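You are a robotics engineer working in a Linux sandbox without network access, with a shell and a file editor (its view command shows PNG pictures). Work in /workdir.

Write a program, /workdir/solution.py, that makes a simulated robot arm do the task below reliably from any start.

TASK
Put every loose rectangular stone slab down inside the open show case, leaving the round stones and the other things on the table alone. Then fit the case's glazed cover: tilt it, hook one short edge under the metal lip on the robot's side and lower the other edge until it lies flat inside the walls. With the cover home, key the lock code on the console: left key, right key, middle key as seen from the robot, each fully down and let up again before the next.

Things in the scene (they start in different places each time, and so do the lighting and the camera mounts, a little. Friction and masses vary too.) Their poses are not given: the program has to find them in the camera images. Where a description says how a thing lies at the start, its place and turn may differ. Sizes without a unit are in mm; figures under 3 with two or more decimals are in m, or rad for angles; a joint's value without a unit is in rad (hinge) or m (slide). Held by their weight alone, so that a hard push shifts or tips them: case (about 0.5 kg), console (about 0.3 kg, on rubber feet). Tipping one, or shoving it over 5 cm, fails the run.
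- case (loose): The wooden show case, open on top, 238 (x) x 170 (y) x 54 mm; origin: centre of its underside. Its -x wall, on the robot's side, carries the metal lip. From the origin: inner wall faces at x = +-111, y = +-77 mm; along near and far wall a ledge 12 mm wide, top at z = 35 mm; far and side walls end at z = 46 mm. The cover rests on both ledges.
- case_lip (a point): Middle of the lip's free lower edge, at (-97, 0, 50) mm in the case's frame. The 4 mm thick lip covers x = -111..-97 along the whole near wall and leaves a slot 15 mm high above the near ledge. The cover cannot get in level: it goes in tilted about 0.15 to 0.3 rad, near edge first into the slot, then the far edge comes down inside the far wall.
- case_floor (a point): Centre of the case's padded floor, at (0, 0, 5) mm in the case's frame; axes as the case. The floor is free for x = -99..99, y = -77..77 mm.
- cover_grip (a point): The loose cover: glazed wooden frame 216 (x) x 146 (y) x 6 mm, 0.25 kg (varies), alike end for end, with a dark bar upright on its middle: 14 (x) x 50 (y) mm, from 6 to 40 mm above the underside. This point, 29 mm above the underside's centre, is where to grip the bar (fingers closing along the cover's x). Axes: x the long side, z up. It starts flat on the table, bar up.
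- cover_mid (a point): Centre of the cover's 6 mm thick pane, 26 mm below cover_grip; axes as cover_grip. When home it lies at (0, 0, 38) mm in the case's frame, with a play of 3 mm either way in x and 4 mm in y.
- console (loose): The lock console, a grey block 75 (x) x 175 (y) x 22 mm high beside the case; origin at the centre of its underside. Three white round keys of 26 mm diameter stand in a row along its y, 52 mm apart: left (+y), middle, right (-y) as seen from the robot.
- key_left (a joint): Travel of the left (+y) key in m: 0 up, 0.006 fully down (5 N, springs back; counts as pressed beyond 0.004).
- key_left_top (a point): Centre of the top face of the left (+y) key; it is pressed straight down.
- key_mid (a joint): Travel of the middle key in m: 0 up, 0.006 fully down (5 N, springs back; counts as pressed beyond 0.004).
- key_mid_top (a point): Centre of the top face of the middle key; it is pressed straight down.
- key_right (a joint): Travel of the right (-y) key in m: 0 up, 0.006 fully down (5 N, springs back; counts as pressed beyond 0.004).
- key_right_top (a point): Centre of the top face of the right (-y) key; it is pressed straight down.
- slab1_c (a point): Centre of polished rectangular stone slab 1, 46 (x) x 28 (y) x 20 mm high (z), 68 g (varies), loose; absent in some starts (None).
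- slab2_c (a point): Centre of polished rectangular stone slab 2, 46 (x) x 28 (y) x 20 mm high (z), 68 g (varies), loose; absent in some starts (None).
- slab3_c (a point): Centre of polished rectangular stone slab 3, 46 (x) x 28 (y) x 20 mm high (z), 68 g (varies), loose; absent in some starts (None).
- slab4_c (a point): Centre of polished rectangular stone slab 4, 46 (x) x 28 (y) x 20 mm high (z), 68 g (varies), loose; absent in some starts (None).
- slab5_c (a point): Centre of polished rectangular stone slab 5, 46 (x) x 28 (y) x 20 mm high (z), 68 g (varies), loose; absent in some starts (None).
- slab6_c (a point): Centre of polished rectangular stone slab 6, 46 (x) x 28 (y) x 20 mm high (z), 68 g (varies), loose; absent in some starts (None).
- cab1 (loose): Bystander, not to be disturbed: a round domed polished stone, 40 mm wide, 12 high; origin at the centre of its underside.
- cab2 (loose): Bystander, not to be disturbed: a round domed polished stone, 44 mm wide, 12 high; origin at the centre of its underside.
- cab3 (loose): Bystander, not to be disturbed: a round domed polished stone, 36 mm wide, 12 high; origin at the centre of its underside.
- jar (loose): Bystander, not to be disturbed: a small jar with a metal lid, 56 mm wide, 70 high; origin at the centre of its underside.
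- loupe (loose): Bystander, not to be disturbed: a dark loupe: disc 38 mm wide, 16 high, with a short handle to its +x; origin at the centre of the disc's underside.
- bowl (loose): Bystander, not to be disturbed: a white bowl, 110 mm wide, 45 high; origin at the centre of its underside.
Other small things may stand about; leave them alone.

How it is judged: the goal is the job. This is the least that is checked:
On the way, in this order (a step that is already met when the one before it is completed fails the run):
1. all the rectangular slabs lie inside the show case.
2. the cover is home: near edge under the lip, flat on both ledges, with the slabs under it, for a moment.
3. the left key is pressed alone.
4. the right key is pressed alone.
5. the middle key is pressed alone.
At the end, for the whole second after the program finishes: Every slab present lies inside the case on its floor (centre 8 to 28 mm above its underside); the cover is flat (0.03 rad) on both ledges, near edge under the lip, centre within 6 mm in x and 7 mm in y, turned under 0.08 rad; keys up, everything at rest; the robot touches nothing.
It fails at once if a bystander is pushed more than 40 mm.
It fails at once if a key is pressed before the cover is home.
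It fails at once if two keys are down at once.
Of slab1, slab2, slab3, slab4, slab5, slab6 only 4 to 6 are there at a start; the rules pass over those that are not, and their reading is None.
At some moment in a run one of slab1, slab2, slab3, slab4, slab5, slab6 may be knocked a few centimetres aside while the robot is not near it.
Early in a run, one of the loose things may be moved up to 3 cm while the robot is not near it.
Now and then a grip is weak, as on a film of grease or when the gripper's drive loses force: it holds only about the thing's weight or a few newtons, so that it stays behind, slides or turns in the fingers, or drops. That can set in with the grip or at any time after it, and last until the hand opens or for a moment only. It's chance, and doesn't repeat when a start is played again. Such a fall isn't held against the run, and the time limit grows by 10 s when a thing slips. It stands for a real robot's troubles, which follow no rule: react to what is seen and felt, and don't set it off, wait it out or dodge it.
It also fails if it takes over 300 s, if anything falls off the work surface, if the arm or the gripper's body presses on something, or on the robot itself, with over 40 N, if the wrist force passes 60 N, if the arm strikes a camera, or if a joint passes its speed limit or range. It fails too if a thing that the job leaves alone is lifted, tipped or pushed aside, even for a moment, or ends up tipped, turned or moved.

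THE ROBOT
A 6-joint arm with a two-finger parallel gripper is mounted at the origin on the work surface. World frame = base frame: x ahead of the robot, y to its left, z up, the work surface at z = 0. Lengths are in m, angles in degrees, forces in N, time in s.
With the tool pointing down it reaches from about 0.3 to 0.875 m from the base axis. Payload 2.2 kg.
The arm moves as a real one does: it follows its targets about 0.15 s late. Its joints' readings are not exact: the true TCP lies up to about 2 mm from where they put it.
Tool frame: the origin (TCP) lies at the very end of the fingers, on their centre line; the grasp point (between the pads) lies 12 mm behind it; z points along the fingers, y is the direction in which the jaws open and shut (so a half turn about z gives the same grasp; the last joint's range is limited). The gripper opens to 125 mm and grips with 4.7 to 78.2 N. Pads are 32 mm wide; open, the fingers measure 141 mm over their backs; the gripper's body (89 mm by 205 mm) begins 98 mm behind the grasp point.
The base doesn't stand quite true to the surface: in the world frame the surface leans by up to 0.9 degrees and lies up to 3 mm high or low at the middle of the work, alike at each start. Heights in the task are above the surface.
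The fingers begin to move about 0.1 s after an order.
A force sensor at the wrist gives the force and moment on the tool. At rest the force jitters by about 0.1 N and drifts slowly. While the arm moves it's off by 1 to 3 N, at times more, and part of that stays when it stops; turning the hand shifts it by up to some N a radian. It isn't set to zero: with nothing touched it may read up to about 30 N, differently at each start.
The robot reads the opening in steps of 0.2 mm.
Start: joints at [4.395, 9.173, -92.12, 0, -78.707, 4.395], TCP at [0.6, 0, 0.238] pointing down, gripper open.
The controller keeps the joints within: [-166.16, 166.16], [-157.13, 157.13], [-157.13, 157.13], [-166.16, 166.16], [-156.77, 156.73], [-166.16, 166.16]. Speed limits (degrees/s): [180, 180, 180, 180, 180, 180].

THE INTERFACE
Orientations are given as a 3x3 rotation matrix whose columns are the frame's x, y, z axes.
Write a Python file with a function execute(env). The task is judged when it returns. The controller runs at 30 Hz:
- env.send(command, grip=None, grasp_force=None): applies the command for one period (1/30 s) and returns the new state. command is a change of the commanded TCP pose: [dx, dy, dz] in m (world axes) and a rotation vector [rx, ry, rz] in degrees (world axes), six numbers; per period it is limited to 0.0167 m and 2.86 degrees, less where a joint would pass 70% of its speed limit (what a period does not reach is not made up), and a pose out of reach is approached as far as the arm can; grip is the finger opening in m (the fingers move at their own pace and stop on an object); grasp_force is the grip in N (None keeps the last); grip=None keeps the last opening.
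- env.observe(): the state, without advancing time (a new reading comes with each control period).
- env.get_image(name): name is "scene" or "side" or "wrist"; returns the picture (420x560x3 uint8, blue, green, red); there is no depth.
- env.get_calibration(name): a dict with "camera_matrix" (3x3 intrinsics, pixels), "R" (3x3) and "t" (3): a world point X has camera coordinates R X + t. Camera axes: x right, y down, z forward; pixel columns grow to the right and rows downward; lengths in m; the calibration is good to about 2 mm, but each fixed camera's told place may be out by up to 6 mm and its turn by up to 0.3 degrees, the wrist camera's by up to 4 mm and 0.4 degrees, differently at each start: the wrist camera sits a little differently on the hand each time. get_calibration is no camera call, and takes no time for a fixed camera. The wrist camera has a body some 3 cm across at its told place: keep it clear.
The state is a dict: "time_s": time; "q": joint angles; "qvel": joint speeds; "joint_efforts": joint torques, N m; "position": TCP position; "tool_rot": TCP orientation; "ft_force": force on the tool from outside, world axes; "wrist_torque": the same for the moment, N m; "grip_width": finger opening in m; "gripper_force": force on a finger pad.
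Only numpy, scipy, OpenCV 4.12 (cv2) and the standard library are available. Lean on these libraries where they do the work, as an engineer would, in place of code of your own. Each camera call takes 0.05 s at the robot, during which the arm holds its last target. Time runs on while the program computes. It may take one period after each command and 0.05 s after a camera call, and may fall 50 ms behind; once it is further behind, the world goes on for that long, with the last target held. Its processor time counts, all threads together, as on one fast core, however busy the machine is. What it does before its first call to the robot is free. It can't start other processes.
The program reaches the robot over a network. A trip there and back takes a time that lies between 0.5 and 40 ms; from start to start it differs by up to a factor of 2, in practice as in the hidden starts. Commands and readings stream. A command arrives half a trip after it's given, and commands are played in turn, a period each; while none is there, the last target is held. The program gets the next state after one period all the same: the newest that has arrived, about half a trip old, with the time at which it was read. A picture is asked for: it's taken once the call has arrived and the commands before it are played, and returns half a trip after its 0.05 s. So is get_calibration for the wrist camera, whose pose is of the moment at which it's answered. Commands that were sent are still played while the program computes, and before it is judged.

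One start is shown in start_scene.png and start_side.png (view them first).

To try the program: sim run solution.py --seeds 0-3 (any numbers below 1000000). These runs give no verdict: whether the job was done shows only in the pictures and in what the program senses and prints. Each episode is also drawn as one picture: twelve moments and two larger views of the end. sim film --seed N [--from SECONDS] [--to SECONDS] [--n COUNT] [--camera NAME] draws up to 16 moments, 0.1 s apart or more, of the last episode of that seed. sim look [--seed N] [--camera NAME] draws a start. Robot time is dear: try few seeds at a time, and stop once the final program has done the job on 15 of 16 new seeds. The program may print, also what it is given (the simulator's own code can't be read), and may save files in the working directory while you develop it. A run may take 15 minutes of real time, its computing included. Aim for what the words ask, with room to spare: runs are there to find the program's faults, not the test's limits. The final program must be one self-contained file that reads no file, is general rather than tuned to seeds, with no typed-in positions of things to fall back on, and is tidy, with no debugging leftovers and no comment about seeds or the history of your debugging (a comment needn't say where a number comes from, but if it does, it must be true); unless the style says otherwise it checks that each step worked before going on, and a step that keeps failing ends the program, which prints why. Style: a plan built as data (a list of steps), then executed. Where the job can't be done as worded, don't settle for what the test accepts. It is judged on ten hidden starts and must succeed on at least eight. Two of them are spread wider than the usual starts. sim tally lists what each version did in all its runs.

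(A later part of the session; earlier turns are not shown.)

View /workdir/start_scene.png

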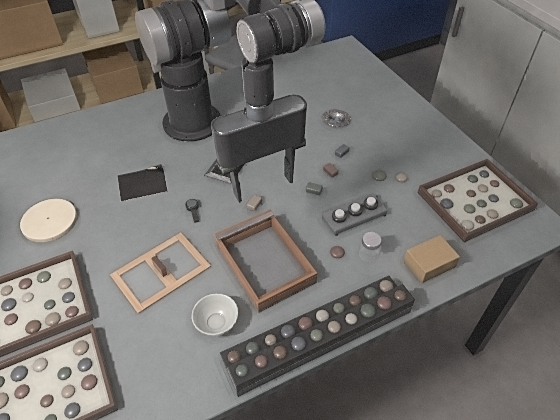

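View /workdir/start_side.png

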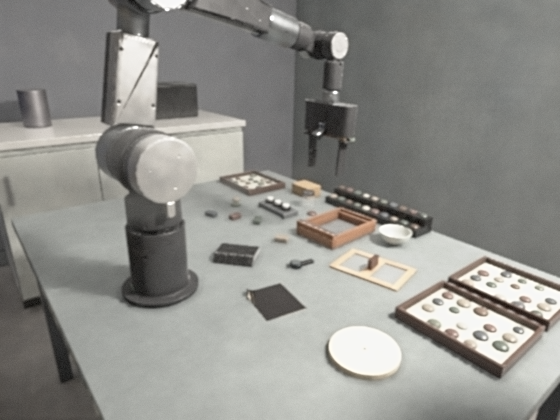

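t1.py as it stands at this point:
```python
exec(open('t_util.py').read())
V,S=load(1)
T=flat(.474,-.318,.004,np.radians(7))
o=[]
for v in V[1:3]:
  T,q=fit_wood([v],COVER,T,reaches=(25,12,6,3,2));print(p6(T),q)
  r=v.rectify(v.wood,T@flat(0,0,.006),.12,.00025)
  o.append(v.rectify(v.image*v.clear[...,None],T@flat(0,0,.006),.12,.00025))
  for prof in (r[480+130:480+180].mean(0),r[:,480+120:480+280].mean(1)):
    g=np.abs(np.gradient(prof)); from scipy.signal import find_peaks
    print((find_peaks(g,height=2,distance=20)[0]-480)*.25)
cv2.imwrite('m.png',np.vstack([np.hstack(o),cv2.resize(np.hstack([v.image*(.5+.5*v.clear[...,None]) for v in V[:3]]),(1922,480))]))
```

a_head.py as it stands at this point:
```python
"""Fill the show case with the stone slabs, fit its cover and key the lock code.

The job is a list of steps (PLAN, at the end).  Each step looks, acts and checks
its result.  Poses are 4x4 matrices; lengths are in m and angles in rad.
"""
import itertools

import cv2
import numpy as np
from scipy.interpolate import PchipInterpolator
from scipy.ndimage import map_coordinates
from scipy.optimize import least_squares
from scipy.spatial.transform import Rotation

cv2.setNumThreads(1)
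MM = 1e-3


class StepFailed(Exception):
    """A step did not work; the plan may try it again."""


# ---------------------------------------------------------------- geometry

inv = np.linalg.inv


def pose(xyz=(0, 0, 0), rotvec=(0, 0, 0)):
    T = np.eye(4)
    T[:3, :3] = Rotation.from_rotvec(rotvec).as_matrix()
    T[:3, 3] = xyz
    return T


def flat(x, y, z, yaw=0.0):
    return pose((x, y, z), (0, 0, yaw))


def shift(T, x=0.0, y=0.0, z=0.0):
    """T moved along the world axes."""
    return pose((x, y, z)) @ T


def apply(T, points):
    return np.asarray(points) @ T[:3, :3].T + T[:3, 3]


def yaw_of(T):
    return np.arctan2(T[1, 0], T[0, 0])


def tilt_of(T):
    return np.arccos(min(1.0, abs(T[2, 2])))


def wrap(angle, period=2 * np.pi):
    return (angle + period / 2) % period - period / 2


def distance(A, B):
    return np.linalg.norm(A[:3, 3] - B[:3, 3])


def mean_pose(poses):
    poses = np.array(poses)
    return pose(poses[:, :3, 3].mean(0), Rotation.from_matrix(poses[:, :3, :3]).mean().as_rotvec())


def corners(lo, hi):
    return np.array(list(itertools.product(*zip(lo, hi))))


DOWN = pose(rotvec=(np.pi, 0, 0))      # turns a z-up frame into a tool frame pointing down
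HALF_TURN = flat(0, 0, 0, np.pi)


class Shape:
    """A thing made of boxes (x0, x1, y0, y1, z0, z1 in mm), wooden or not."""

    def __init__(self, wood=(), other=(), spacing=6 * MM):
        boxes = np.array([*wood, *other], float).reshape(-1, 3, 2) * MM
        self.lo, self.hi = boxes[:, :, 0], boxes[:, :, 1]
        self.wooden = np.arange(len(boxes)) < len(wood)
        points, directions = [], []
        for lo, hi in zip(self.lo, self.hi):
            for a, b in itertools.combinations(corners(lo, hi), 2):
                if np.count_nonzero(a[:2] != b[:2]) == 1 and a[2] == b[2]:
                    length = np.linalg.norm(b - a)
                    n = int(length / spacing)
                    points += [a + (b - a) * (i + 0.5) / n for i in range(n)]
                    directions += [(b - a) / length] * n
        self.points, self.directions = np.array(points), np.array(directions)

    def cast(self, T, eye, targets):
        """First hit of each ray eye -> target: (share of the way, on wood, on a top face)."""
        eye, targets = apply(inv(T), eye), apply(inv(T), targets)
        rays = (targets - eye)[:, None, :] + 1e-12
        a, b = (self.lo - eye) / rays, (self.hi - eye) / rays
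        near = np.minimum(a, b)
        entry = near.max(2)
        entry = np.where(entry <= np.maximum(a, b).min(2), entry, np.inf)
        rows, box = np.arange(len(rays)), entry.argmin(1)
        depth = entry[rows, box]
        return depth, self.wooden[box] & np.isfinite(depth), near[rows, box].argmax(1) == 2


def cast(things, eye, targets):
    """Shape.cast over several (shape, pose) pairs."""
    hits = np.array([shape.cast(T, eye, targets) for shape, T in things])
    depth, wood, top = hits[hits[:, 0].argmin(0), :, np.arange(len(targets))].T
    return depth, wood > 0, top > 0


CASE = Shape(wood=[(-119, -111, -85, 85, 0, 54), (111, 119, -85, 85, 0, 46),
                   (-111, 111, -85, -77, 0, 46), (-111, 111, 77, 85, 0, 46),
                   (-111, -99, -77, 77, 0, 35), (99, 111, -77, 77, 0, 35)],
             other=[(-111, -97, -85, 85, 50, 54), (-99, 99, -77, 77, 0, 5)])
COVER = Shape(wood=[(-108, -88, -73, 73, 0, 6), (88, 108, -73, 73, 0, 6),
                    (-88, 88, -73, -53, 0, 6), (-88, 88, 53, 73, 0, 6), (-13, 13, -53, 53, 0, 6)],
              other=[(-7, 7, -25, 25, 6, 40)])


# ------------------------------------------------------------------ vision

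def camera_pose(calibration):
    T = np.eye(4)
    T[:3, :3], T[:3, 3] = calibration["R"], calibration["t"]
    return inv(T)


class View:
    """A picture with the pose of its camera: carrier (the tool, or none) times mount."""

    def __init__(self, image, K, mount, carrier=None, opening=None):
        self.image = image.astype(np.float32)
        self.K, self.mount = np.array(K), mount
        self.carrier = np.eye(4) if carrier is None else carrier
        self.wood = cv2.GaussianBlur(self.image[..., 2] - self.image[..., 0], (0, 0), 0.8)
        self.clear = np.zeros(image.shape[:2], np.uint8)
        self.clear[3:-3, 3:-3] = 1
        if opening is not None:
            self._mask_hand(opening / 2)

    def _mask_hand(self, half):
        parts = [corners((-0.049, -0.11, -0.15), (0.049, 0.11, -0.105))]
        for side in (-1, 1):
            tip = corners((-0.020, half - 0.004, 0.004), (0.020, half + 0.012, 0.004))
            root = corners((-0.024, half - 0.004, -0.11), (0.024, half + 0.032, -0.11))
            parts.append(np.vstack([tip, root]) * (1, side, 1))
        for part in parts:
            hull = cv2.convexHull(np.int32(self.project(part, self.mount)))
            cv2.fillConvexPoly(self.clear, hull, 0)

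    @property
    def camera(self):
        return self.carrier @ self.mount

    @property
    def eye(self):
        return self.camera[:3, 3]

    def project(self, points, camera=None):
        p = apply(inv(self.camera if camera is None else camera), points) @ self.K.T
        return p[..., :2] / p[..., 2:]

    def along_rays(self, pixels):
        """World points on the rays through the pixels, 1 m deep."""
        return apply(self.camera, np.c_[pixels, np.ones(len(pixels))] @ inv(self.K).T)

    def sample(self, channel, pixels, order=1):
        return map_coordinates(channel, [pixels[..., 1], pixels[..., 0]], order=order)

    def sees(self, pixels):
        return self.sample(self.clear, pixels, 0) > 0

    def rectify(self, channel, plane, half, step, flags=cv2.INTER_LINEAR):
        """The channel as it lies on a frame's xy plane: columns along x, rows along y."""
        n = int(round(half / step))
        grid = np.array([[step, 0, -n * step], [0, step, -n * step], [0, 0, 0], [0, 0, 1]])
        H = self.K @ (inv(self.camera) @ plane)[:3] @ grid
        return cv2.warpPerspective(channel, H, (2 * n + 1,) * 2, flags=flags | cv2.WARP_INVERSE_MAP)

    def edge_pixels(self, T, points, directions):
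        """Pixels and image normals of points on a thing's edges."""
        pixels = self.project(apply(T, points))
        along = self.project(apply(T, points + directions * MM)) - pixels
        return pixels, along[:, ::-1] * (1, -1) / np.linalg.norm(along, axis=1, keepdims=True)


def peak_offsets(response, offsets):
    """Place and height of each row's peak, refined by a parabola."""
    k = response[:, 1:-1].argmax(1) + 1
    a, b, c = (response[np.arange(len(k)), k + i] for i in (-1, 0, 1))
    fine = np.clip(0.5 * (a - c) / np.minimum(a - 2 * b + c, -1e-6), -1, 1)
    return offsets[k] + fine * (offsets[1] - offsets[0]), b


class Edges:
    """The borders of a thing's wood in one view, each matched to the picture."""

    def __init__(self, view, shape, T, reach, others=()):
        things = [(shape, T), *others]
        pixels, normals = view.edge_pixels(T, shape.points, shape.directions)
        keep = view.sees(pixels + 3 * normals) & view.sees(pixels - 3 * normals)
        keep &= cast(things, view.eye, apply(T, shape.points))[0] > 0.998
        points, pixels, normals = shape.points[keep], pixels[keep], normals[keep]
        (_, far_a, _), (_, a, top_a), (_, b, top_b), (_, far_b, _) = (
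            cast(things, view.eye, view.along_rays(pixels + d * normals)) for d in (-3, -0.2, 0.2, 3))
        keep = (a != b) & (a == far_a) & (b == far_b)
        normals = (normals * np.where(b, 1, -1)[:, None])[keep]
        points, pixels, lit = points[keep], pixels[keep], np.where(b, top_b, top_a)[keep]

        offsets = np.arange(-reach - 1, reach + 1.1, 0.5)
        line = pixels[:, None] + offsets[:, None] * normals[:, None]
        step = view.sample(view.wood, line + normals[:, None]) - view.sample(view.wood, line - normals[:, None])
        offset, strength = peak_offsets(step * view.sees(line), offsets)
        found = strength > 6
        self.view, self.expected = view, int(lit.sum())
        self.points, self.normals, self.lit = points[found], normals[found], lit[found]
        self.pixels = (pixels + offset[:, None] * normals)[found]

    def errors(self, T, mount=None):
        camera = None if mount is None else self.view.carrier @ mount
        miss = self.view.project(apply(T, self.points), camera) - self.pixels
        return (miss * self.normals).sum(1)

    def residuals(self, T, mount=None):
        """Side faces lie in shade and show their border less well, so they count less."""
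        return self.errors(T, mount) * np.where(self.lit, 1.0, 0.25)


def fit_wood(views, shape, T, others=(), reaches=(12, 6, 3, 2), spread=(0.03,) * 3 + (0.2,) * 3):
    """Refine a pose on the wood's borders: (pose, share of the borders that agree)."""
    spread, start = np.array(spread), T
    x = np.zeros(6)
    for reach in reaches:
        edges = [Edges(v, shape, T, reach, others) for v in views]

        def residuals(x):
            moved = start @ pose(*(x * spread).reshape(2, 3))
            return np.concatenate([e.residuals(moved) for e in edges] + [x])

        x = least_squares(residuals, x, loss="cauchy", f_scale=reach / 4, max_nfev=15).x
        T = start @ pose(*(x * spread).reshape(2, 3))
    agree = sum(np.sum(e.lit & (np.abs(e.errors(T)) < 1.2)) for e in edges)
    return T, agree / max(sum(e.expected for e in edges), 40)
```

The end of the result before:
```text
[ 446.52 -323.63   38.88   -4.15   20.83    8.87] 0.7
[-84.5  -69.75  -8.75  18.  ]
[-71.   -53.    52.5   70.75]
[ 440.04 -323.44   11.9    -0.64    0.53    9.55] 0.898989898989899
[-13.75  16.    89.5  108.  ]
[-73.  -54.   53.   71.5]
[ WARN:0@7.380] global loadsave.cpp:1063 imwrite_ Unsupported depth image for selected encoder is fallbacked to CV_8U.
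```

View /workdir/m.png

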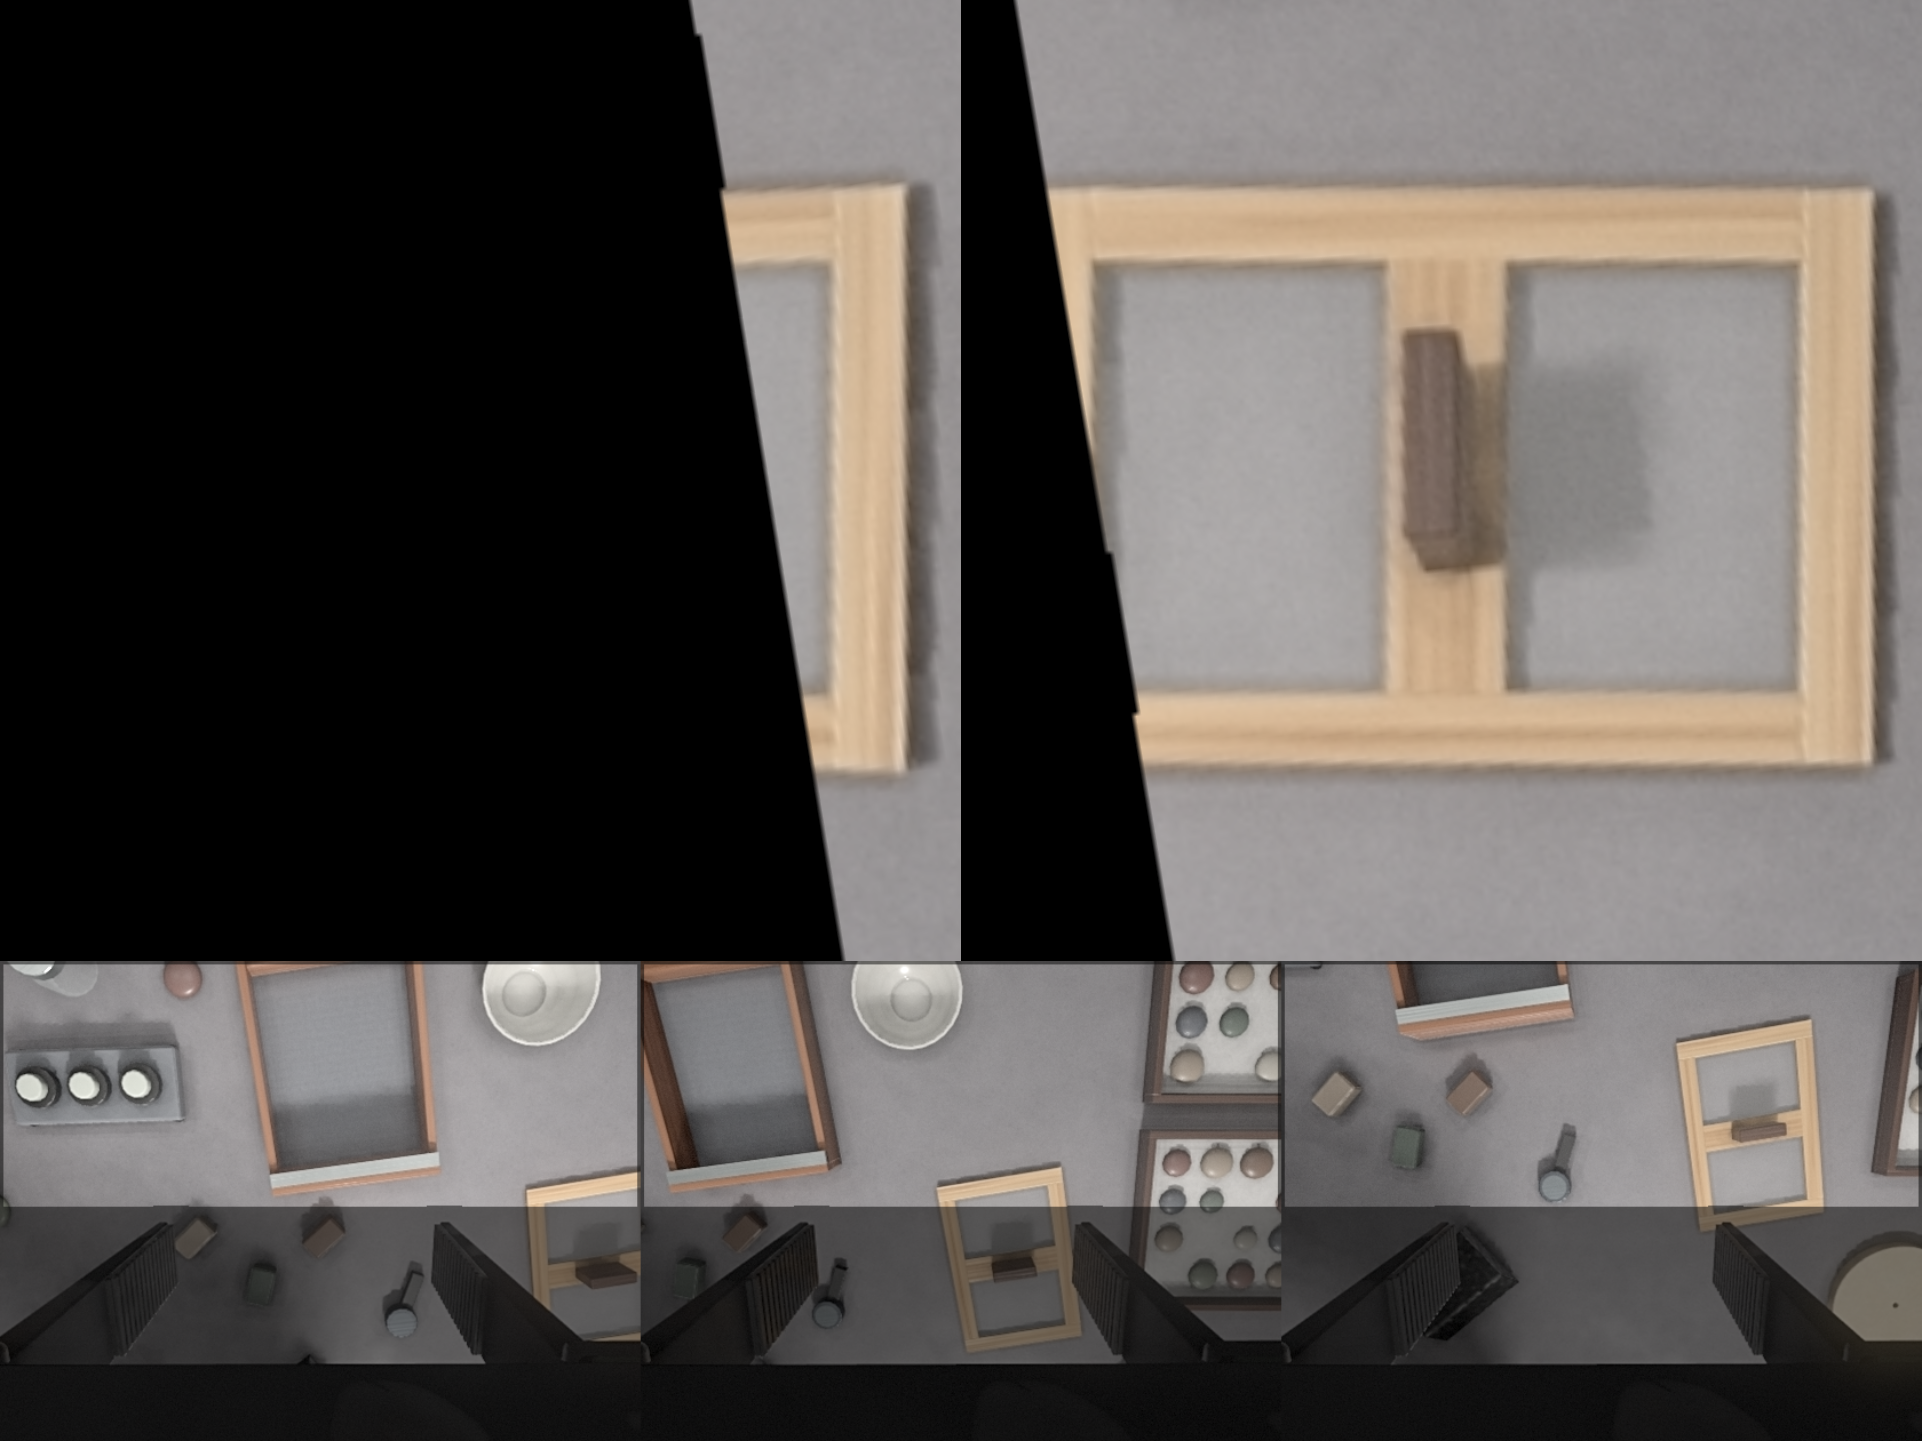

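```bash
cd /workdir; python3 - <<'E'
s=open('a_head.py').read()
s=s.replace("(-108, -88, -73, 73, 0, 6), (88, 108,","(-108, -90, -73, 73, 0, 6), (90, 108,").replace("(-88, 88, -73, -53, 0, 6), (-88, 88, 53, 73, 0, 6), (-13, 13, -53, 53, 0, 6)","(-90, 90, -73, -55, 0, 6), (-90, 90, 55, 73, 0, 6), (-15, 15, -55, 55, 0, 6)")
s=s.replace("corners((-0.049, -0.11, -0.15), (0.049, 0.11, -0.105))","corners((-0.045, -0.11, -0.11), (0.021, 0.11, -0.11))")
s+='''

def search_wood(view, shape, height, area, yaws, others=(), count=1):
    """Coarse poses of a wooden thing by template matching; area is a pose and a half width."""
    (centre, half), step, margin = area, 3 * MM, 0.14
    plane = flat(*centre[:2, 3], height + shape.hi[shape.wooden, 2].min())
    wood = np.clip(view.wood / (view.image.mean(2) + 20) / 0.25, 0, 1)
    picture = view.rectify(wood, plane, half + margin, step)

    def drawn(things, half):
        n = int(round(half / step))
        y, x = np.mgrid[-n:n + 1, -n:n + 1] * step
        grid = apply(plane, np.c_[x.ravel(), y.ravel(), np.zeros(x.size)])
        return np.float32(cast(things, view.eye, grid)[1].reshape(x.shape))

    if others:
        picture[drawn(others, half + margin) > 0] = 0.4
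    found = []
    for yaw in yaws:
        template = cv2.GaussianBlur(drawn([(shape, flat(*plane[:2, 3], height, yaw))], margin), (0, 0), 1)
        match = cv2.matchTemplate(picture, template, cv2.TM_CCOEFF_NORMED)
        _, score, _, at = cv2.minMaxLoc(match)
        xy = plane[:2, 3] + (np.array(at) - len(match) // 2) * step
        found.append((score, flat(*xy, height, yaw)))
    return [T for _, T in sorted(found, key=lambda f: -f[0])[:count]]


def refine_mount(views, case):
    """Camera mount and case pose that best explain views of the case from several sides."""
    told, spread = views[0].mount, np.array([2 * MM] * 3 + [0.004] * 3 + [0.02] * 3 + [0.05] * 3)

    def unpack(x):
        a, b = (x * spread).reshape(2, 2, 3)
        return case @ pose(*b), told @ pose(*a)

    edges = [Edges(v, CASE, fit_wood([v], CASE, case)[0], 2) for v in views]

    def residuals(x):
        errors = [e.residuals(*unpack(x)) / 3 for e in edges]
        return np.concatenate(errors + [x])

    return unpack(least_squares(residuals, np.zeros(12), loss="soft_l1", f_scale=0.5).x)
'''
open('a_head.py','w').write(s)
E
cat > t1.py <<'E'
exec(open('t_util.py').read())
for k in (0,1):
  V,S=load(k);t=time.time()
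  C=search_wood(S[3],CASE,0,(flat(.6,0,0),.3),np.radians(range(-50,51,5)))[0]
  L=search_wood(S[3],COVER,0,(flat(.55,-.1,0),.4),np.radians(range(-90,90,5)),[(CASE,C)])[0]
  print(p6(C),p6(L),time.time()-t)
  for i,v in enumerate(V):
    T,q=fit_wood([v],CASE,C); 
    if q>.5: print(i,'case',p6(T),q,np.std(Edges(v,CASE,T,2).residuals(T)))
    T,q=fit_wood([v],COVER,L); 
    if q>.5: print(i,'cover',p6(T),q)
  if k==1:
   for idx in ([0,6,7,8,9,10,11],[0,6,9],[0,7,8],[6,7,8],[0,7,10],[0,8,10]):
    t=time.time()
    T,M=refine_mount([V[i] for i in idx],C); print(idx,p6(T),p6(inv(V[0].mount)@M),time.time()-t)
   T,M=refine_mount([V[i] for i in [0,6,7,8,9,10,11]],C)
   for i,v in enumerate(V):
    v.mount=M
    T,q=fit_wood([v],CASE,C); 
    if q>.5: print(i,'case',p6(T),q)
    T,q=fit_wood([v],COVER,L); 
    if q>.5: print(i,'cover',p6(T),q)
E
python3 t1.py
```

```text
[609. -27.   0.   0.   0. -10.] [ 529. -316.    0.    0.    0.   15.] 2.2911698818206787
0 case [620.66 -33.93   4.83   0.04  -0.08  -8.31] 0.995049504950495 0.25143521577842703
0 cover [ 540.8  -322.18    3.91   -0.76    1.51   12.87] 0.925
1 case [619.76 -33.27   5.1    0.19   0.17  -8.38] 1.0 0.20919299602488287
1 cover [ 540.91 -320.28    7.07   -0.15   -0.17   13.28] 0.9866666666666667
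2 case [619.45 -32.     0.86   0.78   0.13  -8.32] 1.0 0.1278744988677249
2 cover [ 540.32 -320.5     5.49    0.1     0.08   13.34] 0.9324324324324325
3 case [622.68 -38.81  13.65  -7.43  -3.9   -8.64] 0.9873417721518988 0.2830646658002376
3 cover [ 541.11 -319.98    4.8     0.65    0.25   13.29] 0.9166666666666666
4 case [628.21 -36.23  12.54  -0.46  -8.4   -8.33] 0.9736842105263158 0.42880042717936706
5 case [620.51 -35.21   3.1   -0.98  -0.85  -8.01] 1.0 0.22977954058374012
6 case [619.9  -33.59   4.2    0.19   0.15  -8.32] 1.0 0.2507527394977194
6 cover [ 541.25 -320.23    5.65   -0.71   -0.14   13.48] 0.9705882352941176
7 case [620.8  -34.55  10.45  -1.28  -1.21  -8.41] 1.0 0.14590395469409173
[672. -24.   0.   0.   0.  10.] [ 445. -325.    0.    0.    0.   10.] 2.448660135269165
0 case [668.79 -25.68   4.15   0.06   0.11   7.7 ] 0.9252873563218391 0.3042823666623535
0 cover [ 438.23 -325.09    3.41    5.08    4.11    8.28] 0.65
1 case [668.18 -24.55   0.76   0.58  -0.23   7.53] 1.0 0.1680258403704168
1 cover [ 441.12 -326.22    6.71   -0.49    0.14    9.62] 0.8933333333333333
2 case [670.02 -25.24   3.31   0.33  -1.4    7.75] 0.9852941176470589 0.20273492448824632
2 cover [ 440.89 -326.19    6.52    0.13    0.41    9.6 ] 0.9210526315789473
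3 case [672.18 -28.25  -1.09   2.1   -1.34   8.03] 0.9565217391304348 0.12826376460967945
5 case [670.05 -27.63   5.03  -2.11  -0.58   8.13] 1.0 0.16515265408160823
6 case [669.04 -30.53   3.58  -0.36   0.41   7.73] 0.995 0.24980862695319697
7 case [669.23 -30.59   4.52  -0.35   0.26   7.79] 0.9230769230769231 0.4240737749853597
8 case [668.74 -30.3    2.77  -0.33   0.44   7.64] 1.0 0.19560093927477146
9 case [673.75 -25.6    4.03  -0.25   0.08   7.73] 1.0 0.24622201673804361
10 case [673.49 -25.     4.3   -0.21  -0.07   7.8 ] 0.9932885906040269 0.16093307044313607
11 case [669.07 -25.48   3.93   0.38   0.33   7.71] 1.0 0.2688267305427833
12 case [669.27 -32.85  25.42  -8.64  -1.83   6.7 ] 0.9772727272727273 0.23573050644403204
[0, 6, 7, 8, 9, 10, 11] [671.38 -27.75   3.14  -0.12   0.23   7.94] [ 1.17 -1.45  0.19  0.16  0.19 -0.17] 0.6089484691619873
[0, 6, 9] [671.4  -27.98   3.61  -0.18   0.2    7.78] [ 1.51 -1.52 -0.16  0.14  0.11 -0.03] 0.20890522003173828
[0, 7, 8] [670.96 -27.88   3.07  -0.04   0.43   7.81] [ 1.12 -1.75  0.3   0.1   0.15 -0.06] 0.21390604972839355
[6, 7, 8] [670.35 -29.95   3.03  -0.09   0.58   7.82] [ 1.1  -0.18  0.67  0.04  0.06 -0.07] 0.23228979110717773
[0, 7, 10] [671.33 -27.69   4.47  -0.15   0.21   7.83] [ 0.94 -2.05 -1.09  0.06  0.14 -0.03] 0.22998499870300293
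[0, 8, 10] [671.34 -27.71   3.09  -0.17   0.23   7.92] [ 1.57 -1.99  0.13  0.1   0.12 -0.16] 0.25780296325683594
0 case [671.61 -28.01   3.75  -0.13  -0.05   7.91] 0.9252873563218391
0 cover [ 441.91 -328.04    2.85    5.41    4.14    8.35] 0.65
1 case [670.14 -26.94  -0.3    0.41  -0.37   7.74] 1.0
1 cover [ 444.14 -329.41    5.8    -0.66   -0.01    9.82] 0.8933333333333333
2 case [672.36 -27.06   3.     0.16  -1.53   7.96] 0.9852941176470589
2 cover [ 444.3  -328.8     6.36   -0.04    0.27    9.8 ] 0.9210526315789473
3 case [674.89 -28.96   0.5    2.39  -1.52   8.33] 0.9565217391304348
5 case [673.79 -29.89   5.44  -2.27  -0.69   8.34] 1.0
6 case [671.42 -27.87   3.05  -0.22   0.24   7.94] 0.995
7 case [671.28 -27.77   3.39  -0.15   0.08   7.93] 0.9230769230769231
8 case [671.24 -27.89   2.92  -0.27   0.28   7.89] 1.0
9 case [671.43 -27.92   3.27  -0.38   0.22   7.92] 1.0
10 case [671.46 -27.61   3.    -0.41   0.1    7.94] 0.9932885906040269
11 case [671.67 -27.66   3.51   0.22   0.2    7.91] 1.0
12 case [672.21 -26.75  13.85  -1.29  -1.41   7.81] 1.0
```

```bash
cd /workdir; cat > b_slab.py <<'E'


SLAB_FLAT = np.array([46, 28, 20]) * MM
SLAB_ON_SIDE = np.array([46, 20, 28]) * MM
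SLAB_ON_END = np.array([28, 20, 46]) * MM
BEVEL = 0.8 * MM


class Slab:
    """A slab: the pose of its underside's centre, its size as it lies, how well it matched."""

    def __init__(self, T, size, score=0.0):
        self.T, self.size, self.score = T, size, score

    def footprint(self):
        return rectangle(self.T, *self.size[:2])


def rectangle(T, length, width):
    return apply(T, np.array([(-1, -1, 0), (1, -1, 0), (1, 1, 0), (-1, 1, 0)]) * (length / 2, width / 2, 0))[:, :2]


def tones(view):
    """Log brightness and two colour ratios, which shadows hardly change."""
    b, g, r = cv2.split(np.log(view.image + 12))
    colour = [cv2.GaussianBlur(c, (0, 0), 1.2) for c in (3 * (r - b), 4 * (2 * g - r - b) / 2)]
    return cv2.merge([cv2.GaussianBlur((b + g + r) / 3, (0, 0), 0.7), *colour])


def edge_field(picture, floor):
    """Edge direction at each pixel, as cos and sin of twice the normal's angle, faded where weak."""
    gx, gy = (cv2.Sobel(picture, cv2.CV_32F, *d, scale=1 / 8) for d in ((1, 0), (0, 1)))
    xx, yy, xy = (gx * gx).sum(2), (gy * gy).sum(2), (gx * gy).sum(2)
    total = xx + yy + floor ** 2
    return (xx - yy) / total, 2 * xy / total


def slab_candidates(view, support, half, size):
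    """Places on a support plane where edges outline a slab's top face."""
    step = 1.25 * MM
    plane = support @ flat(0, 0, size[2] - BEVEL)
    cos2, sin2 = edge_field(view.rectify(tones(view), plane, half, step), 0.015)
    clear = cv2.erode(view.rectify(view.clear, plane, half, step), np.ones((3, 3), np.uint8))
    n = len(clear)
    best, best_yaw = np.zeros((2, n, n), np.float32)
    a, b = np.int32(np.round((size[:2] - 2 * BEVEL) / step / 2))
    for degrees in range(0, 90, 6):
        turn = cv2.getRotationMatrix2D((n // 2, n // 2), degrees, 1)
        angle = np.radians(degrees)
        across = cv2.warpAffine(np.float32(cos2 * np.cos(2 * angle) + sin2 * np.sin(2 * angle)) * clear, turn, (n, n))
        for extra, (u, v) in ((0, (a, b)), (np.pi / 2, (b, a))):
            upright = cv2.dilate(cv2.blur(across, (1, 2 * v - 3)), np.ones((1, 3), np.uint8))
            level = cv2.dilate(cv2.blur(-across, (2 * u - 3, 1)), np.ones((3, 1), np.uint8))
            sides = np.array([np.roll(upright, u, 1), np.roll(upright, -u, 1), np.roll(level, v, 0), np.roll(level, -v, 0)])
            inside = cv2.blur(np.abs(across), (2 * u - 7, 2 * v - 7))
            score = (sides.mean(0) + sides.min(0) - inside) / 2
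            score = cv2.warpAffine(score, turn, (n, n), flags=cv2.WARP_INVERSE_MAP)
            best_yaw[score > best] = angle + extra
            best = np.maximum(best, score)
    peaks = (best == cv2.dilate(best, np.ones((9, 9), np.uint8))) & (best > 0.25)
    return [Slab(support @ flat((x - n // 2) * step, (y - n // 2) * step, 0, best_yaw[y, x]), size, best[y, x])
            for y, x in zip(*np.nonzero(peaks))]
E
cat > t2.py <<'E'
exec(open('t_util.py').read());exec(open('b_slab.py').read())
O=[]
for k,idx in ((0,[0,2,3,4,5,7,8]),(1,[0,2,3,4,5,7,10,12,13])):
  V,S=load(k)
  for i in idx:
    v=V[i];t=time.time()
    c=v.eye; 
    L=slab_candidates(v,flat(c[0]-.08,c[1],.004),c[2]*.7,SLAB_FLAT)
    im=v.image.astype(np.uint8).copy()
    for s in L:
      p=v.project(np.c_[s.footprint(),[.024]*4])
      cv2.polylines(im,[np.int32(p*16)],True,(0,0,255) if s.score<.5 else (0,255,0),1,cv2.LINE_AA,4)
      cv2.putText(im,'%d'%(s.score*100),tuple(np.int32(p.max(0))),0,.45,(255,0,0),1)
    O.append(im);print(time.time()-t)
cv2.imwrite('m.png',np.vstack([np.hstack(O[i:i+4]) for i in range(0,16,4)]))
E
python3 t2.py
```

View /workdir/m.png

```text
0.42621397972106934
0.4293231964111328
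0.39875006675720215
0.457808256149292
0.39850592613220215
0.16398048400878906
0.17680978775024414
0.29781079292297363
0.38808608055114746
0.277604341506958
0.33066844940185547
0.36669349670410156
0.2125988006591797
0.22971892356872559
0.15025019645690918
0.1606302261352539
```

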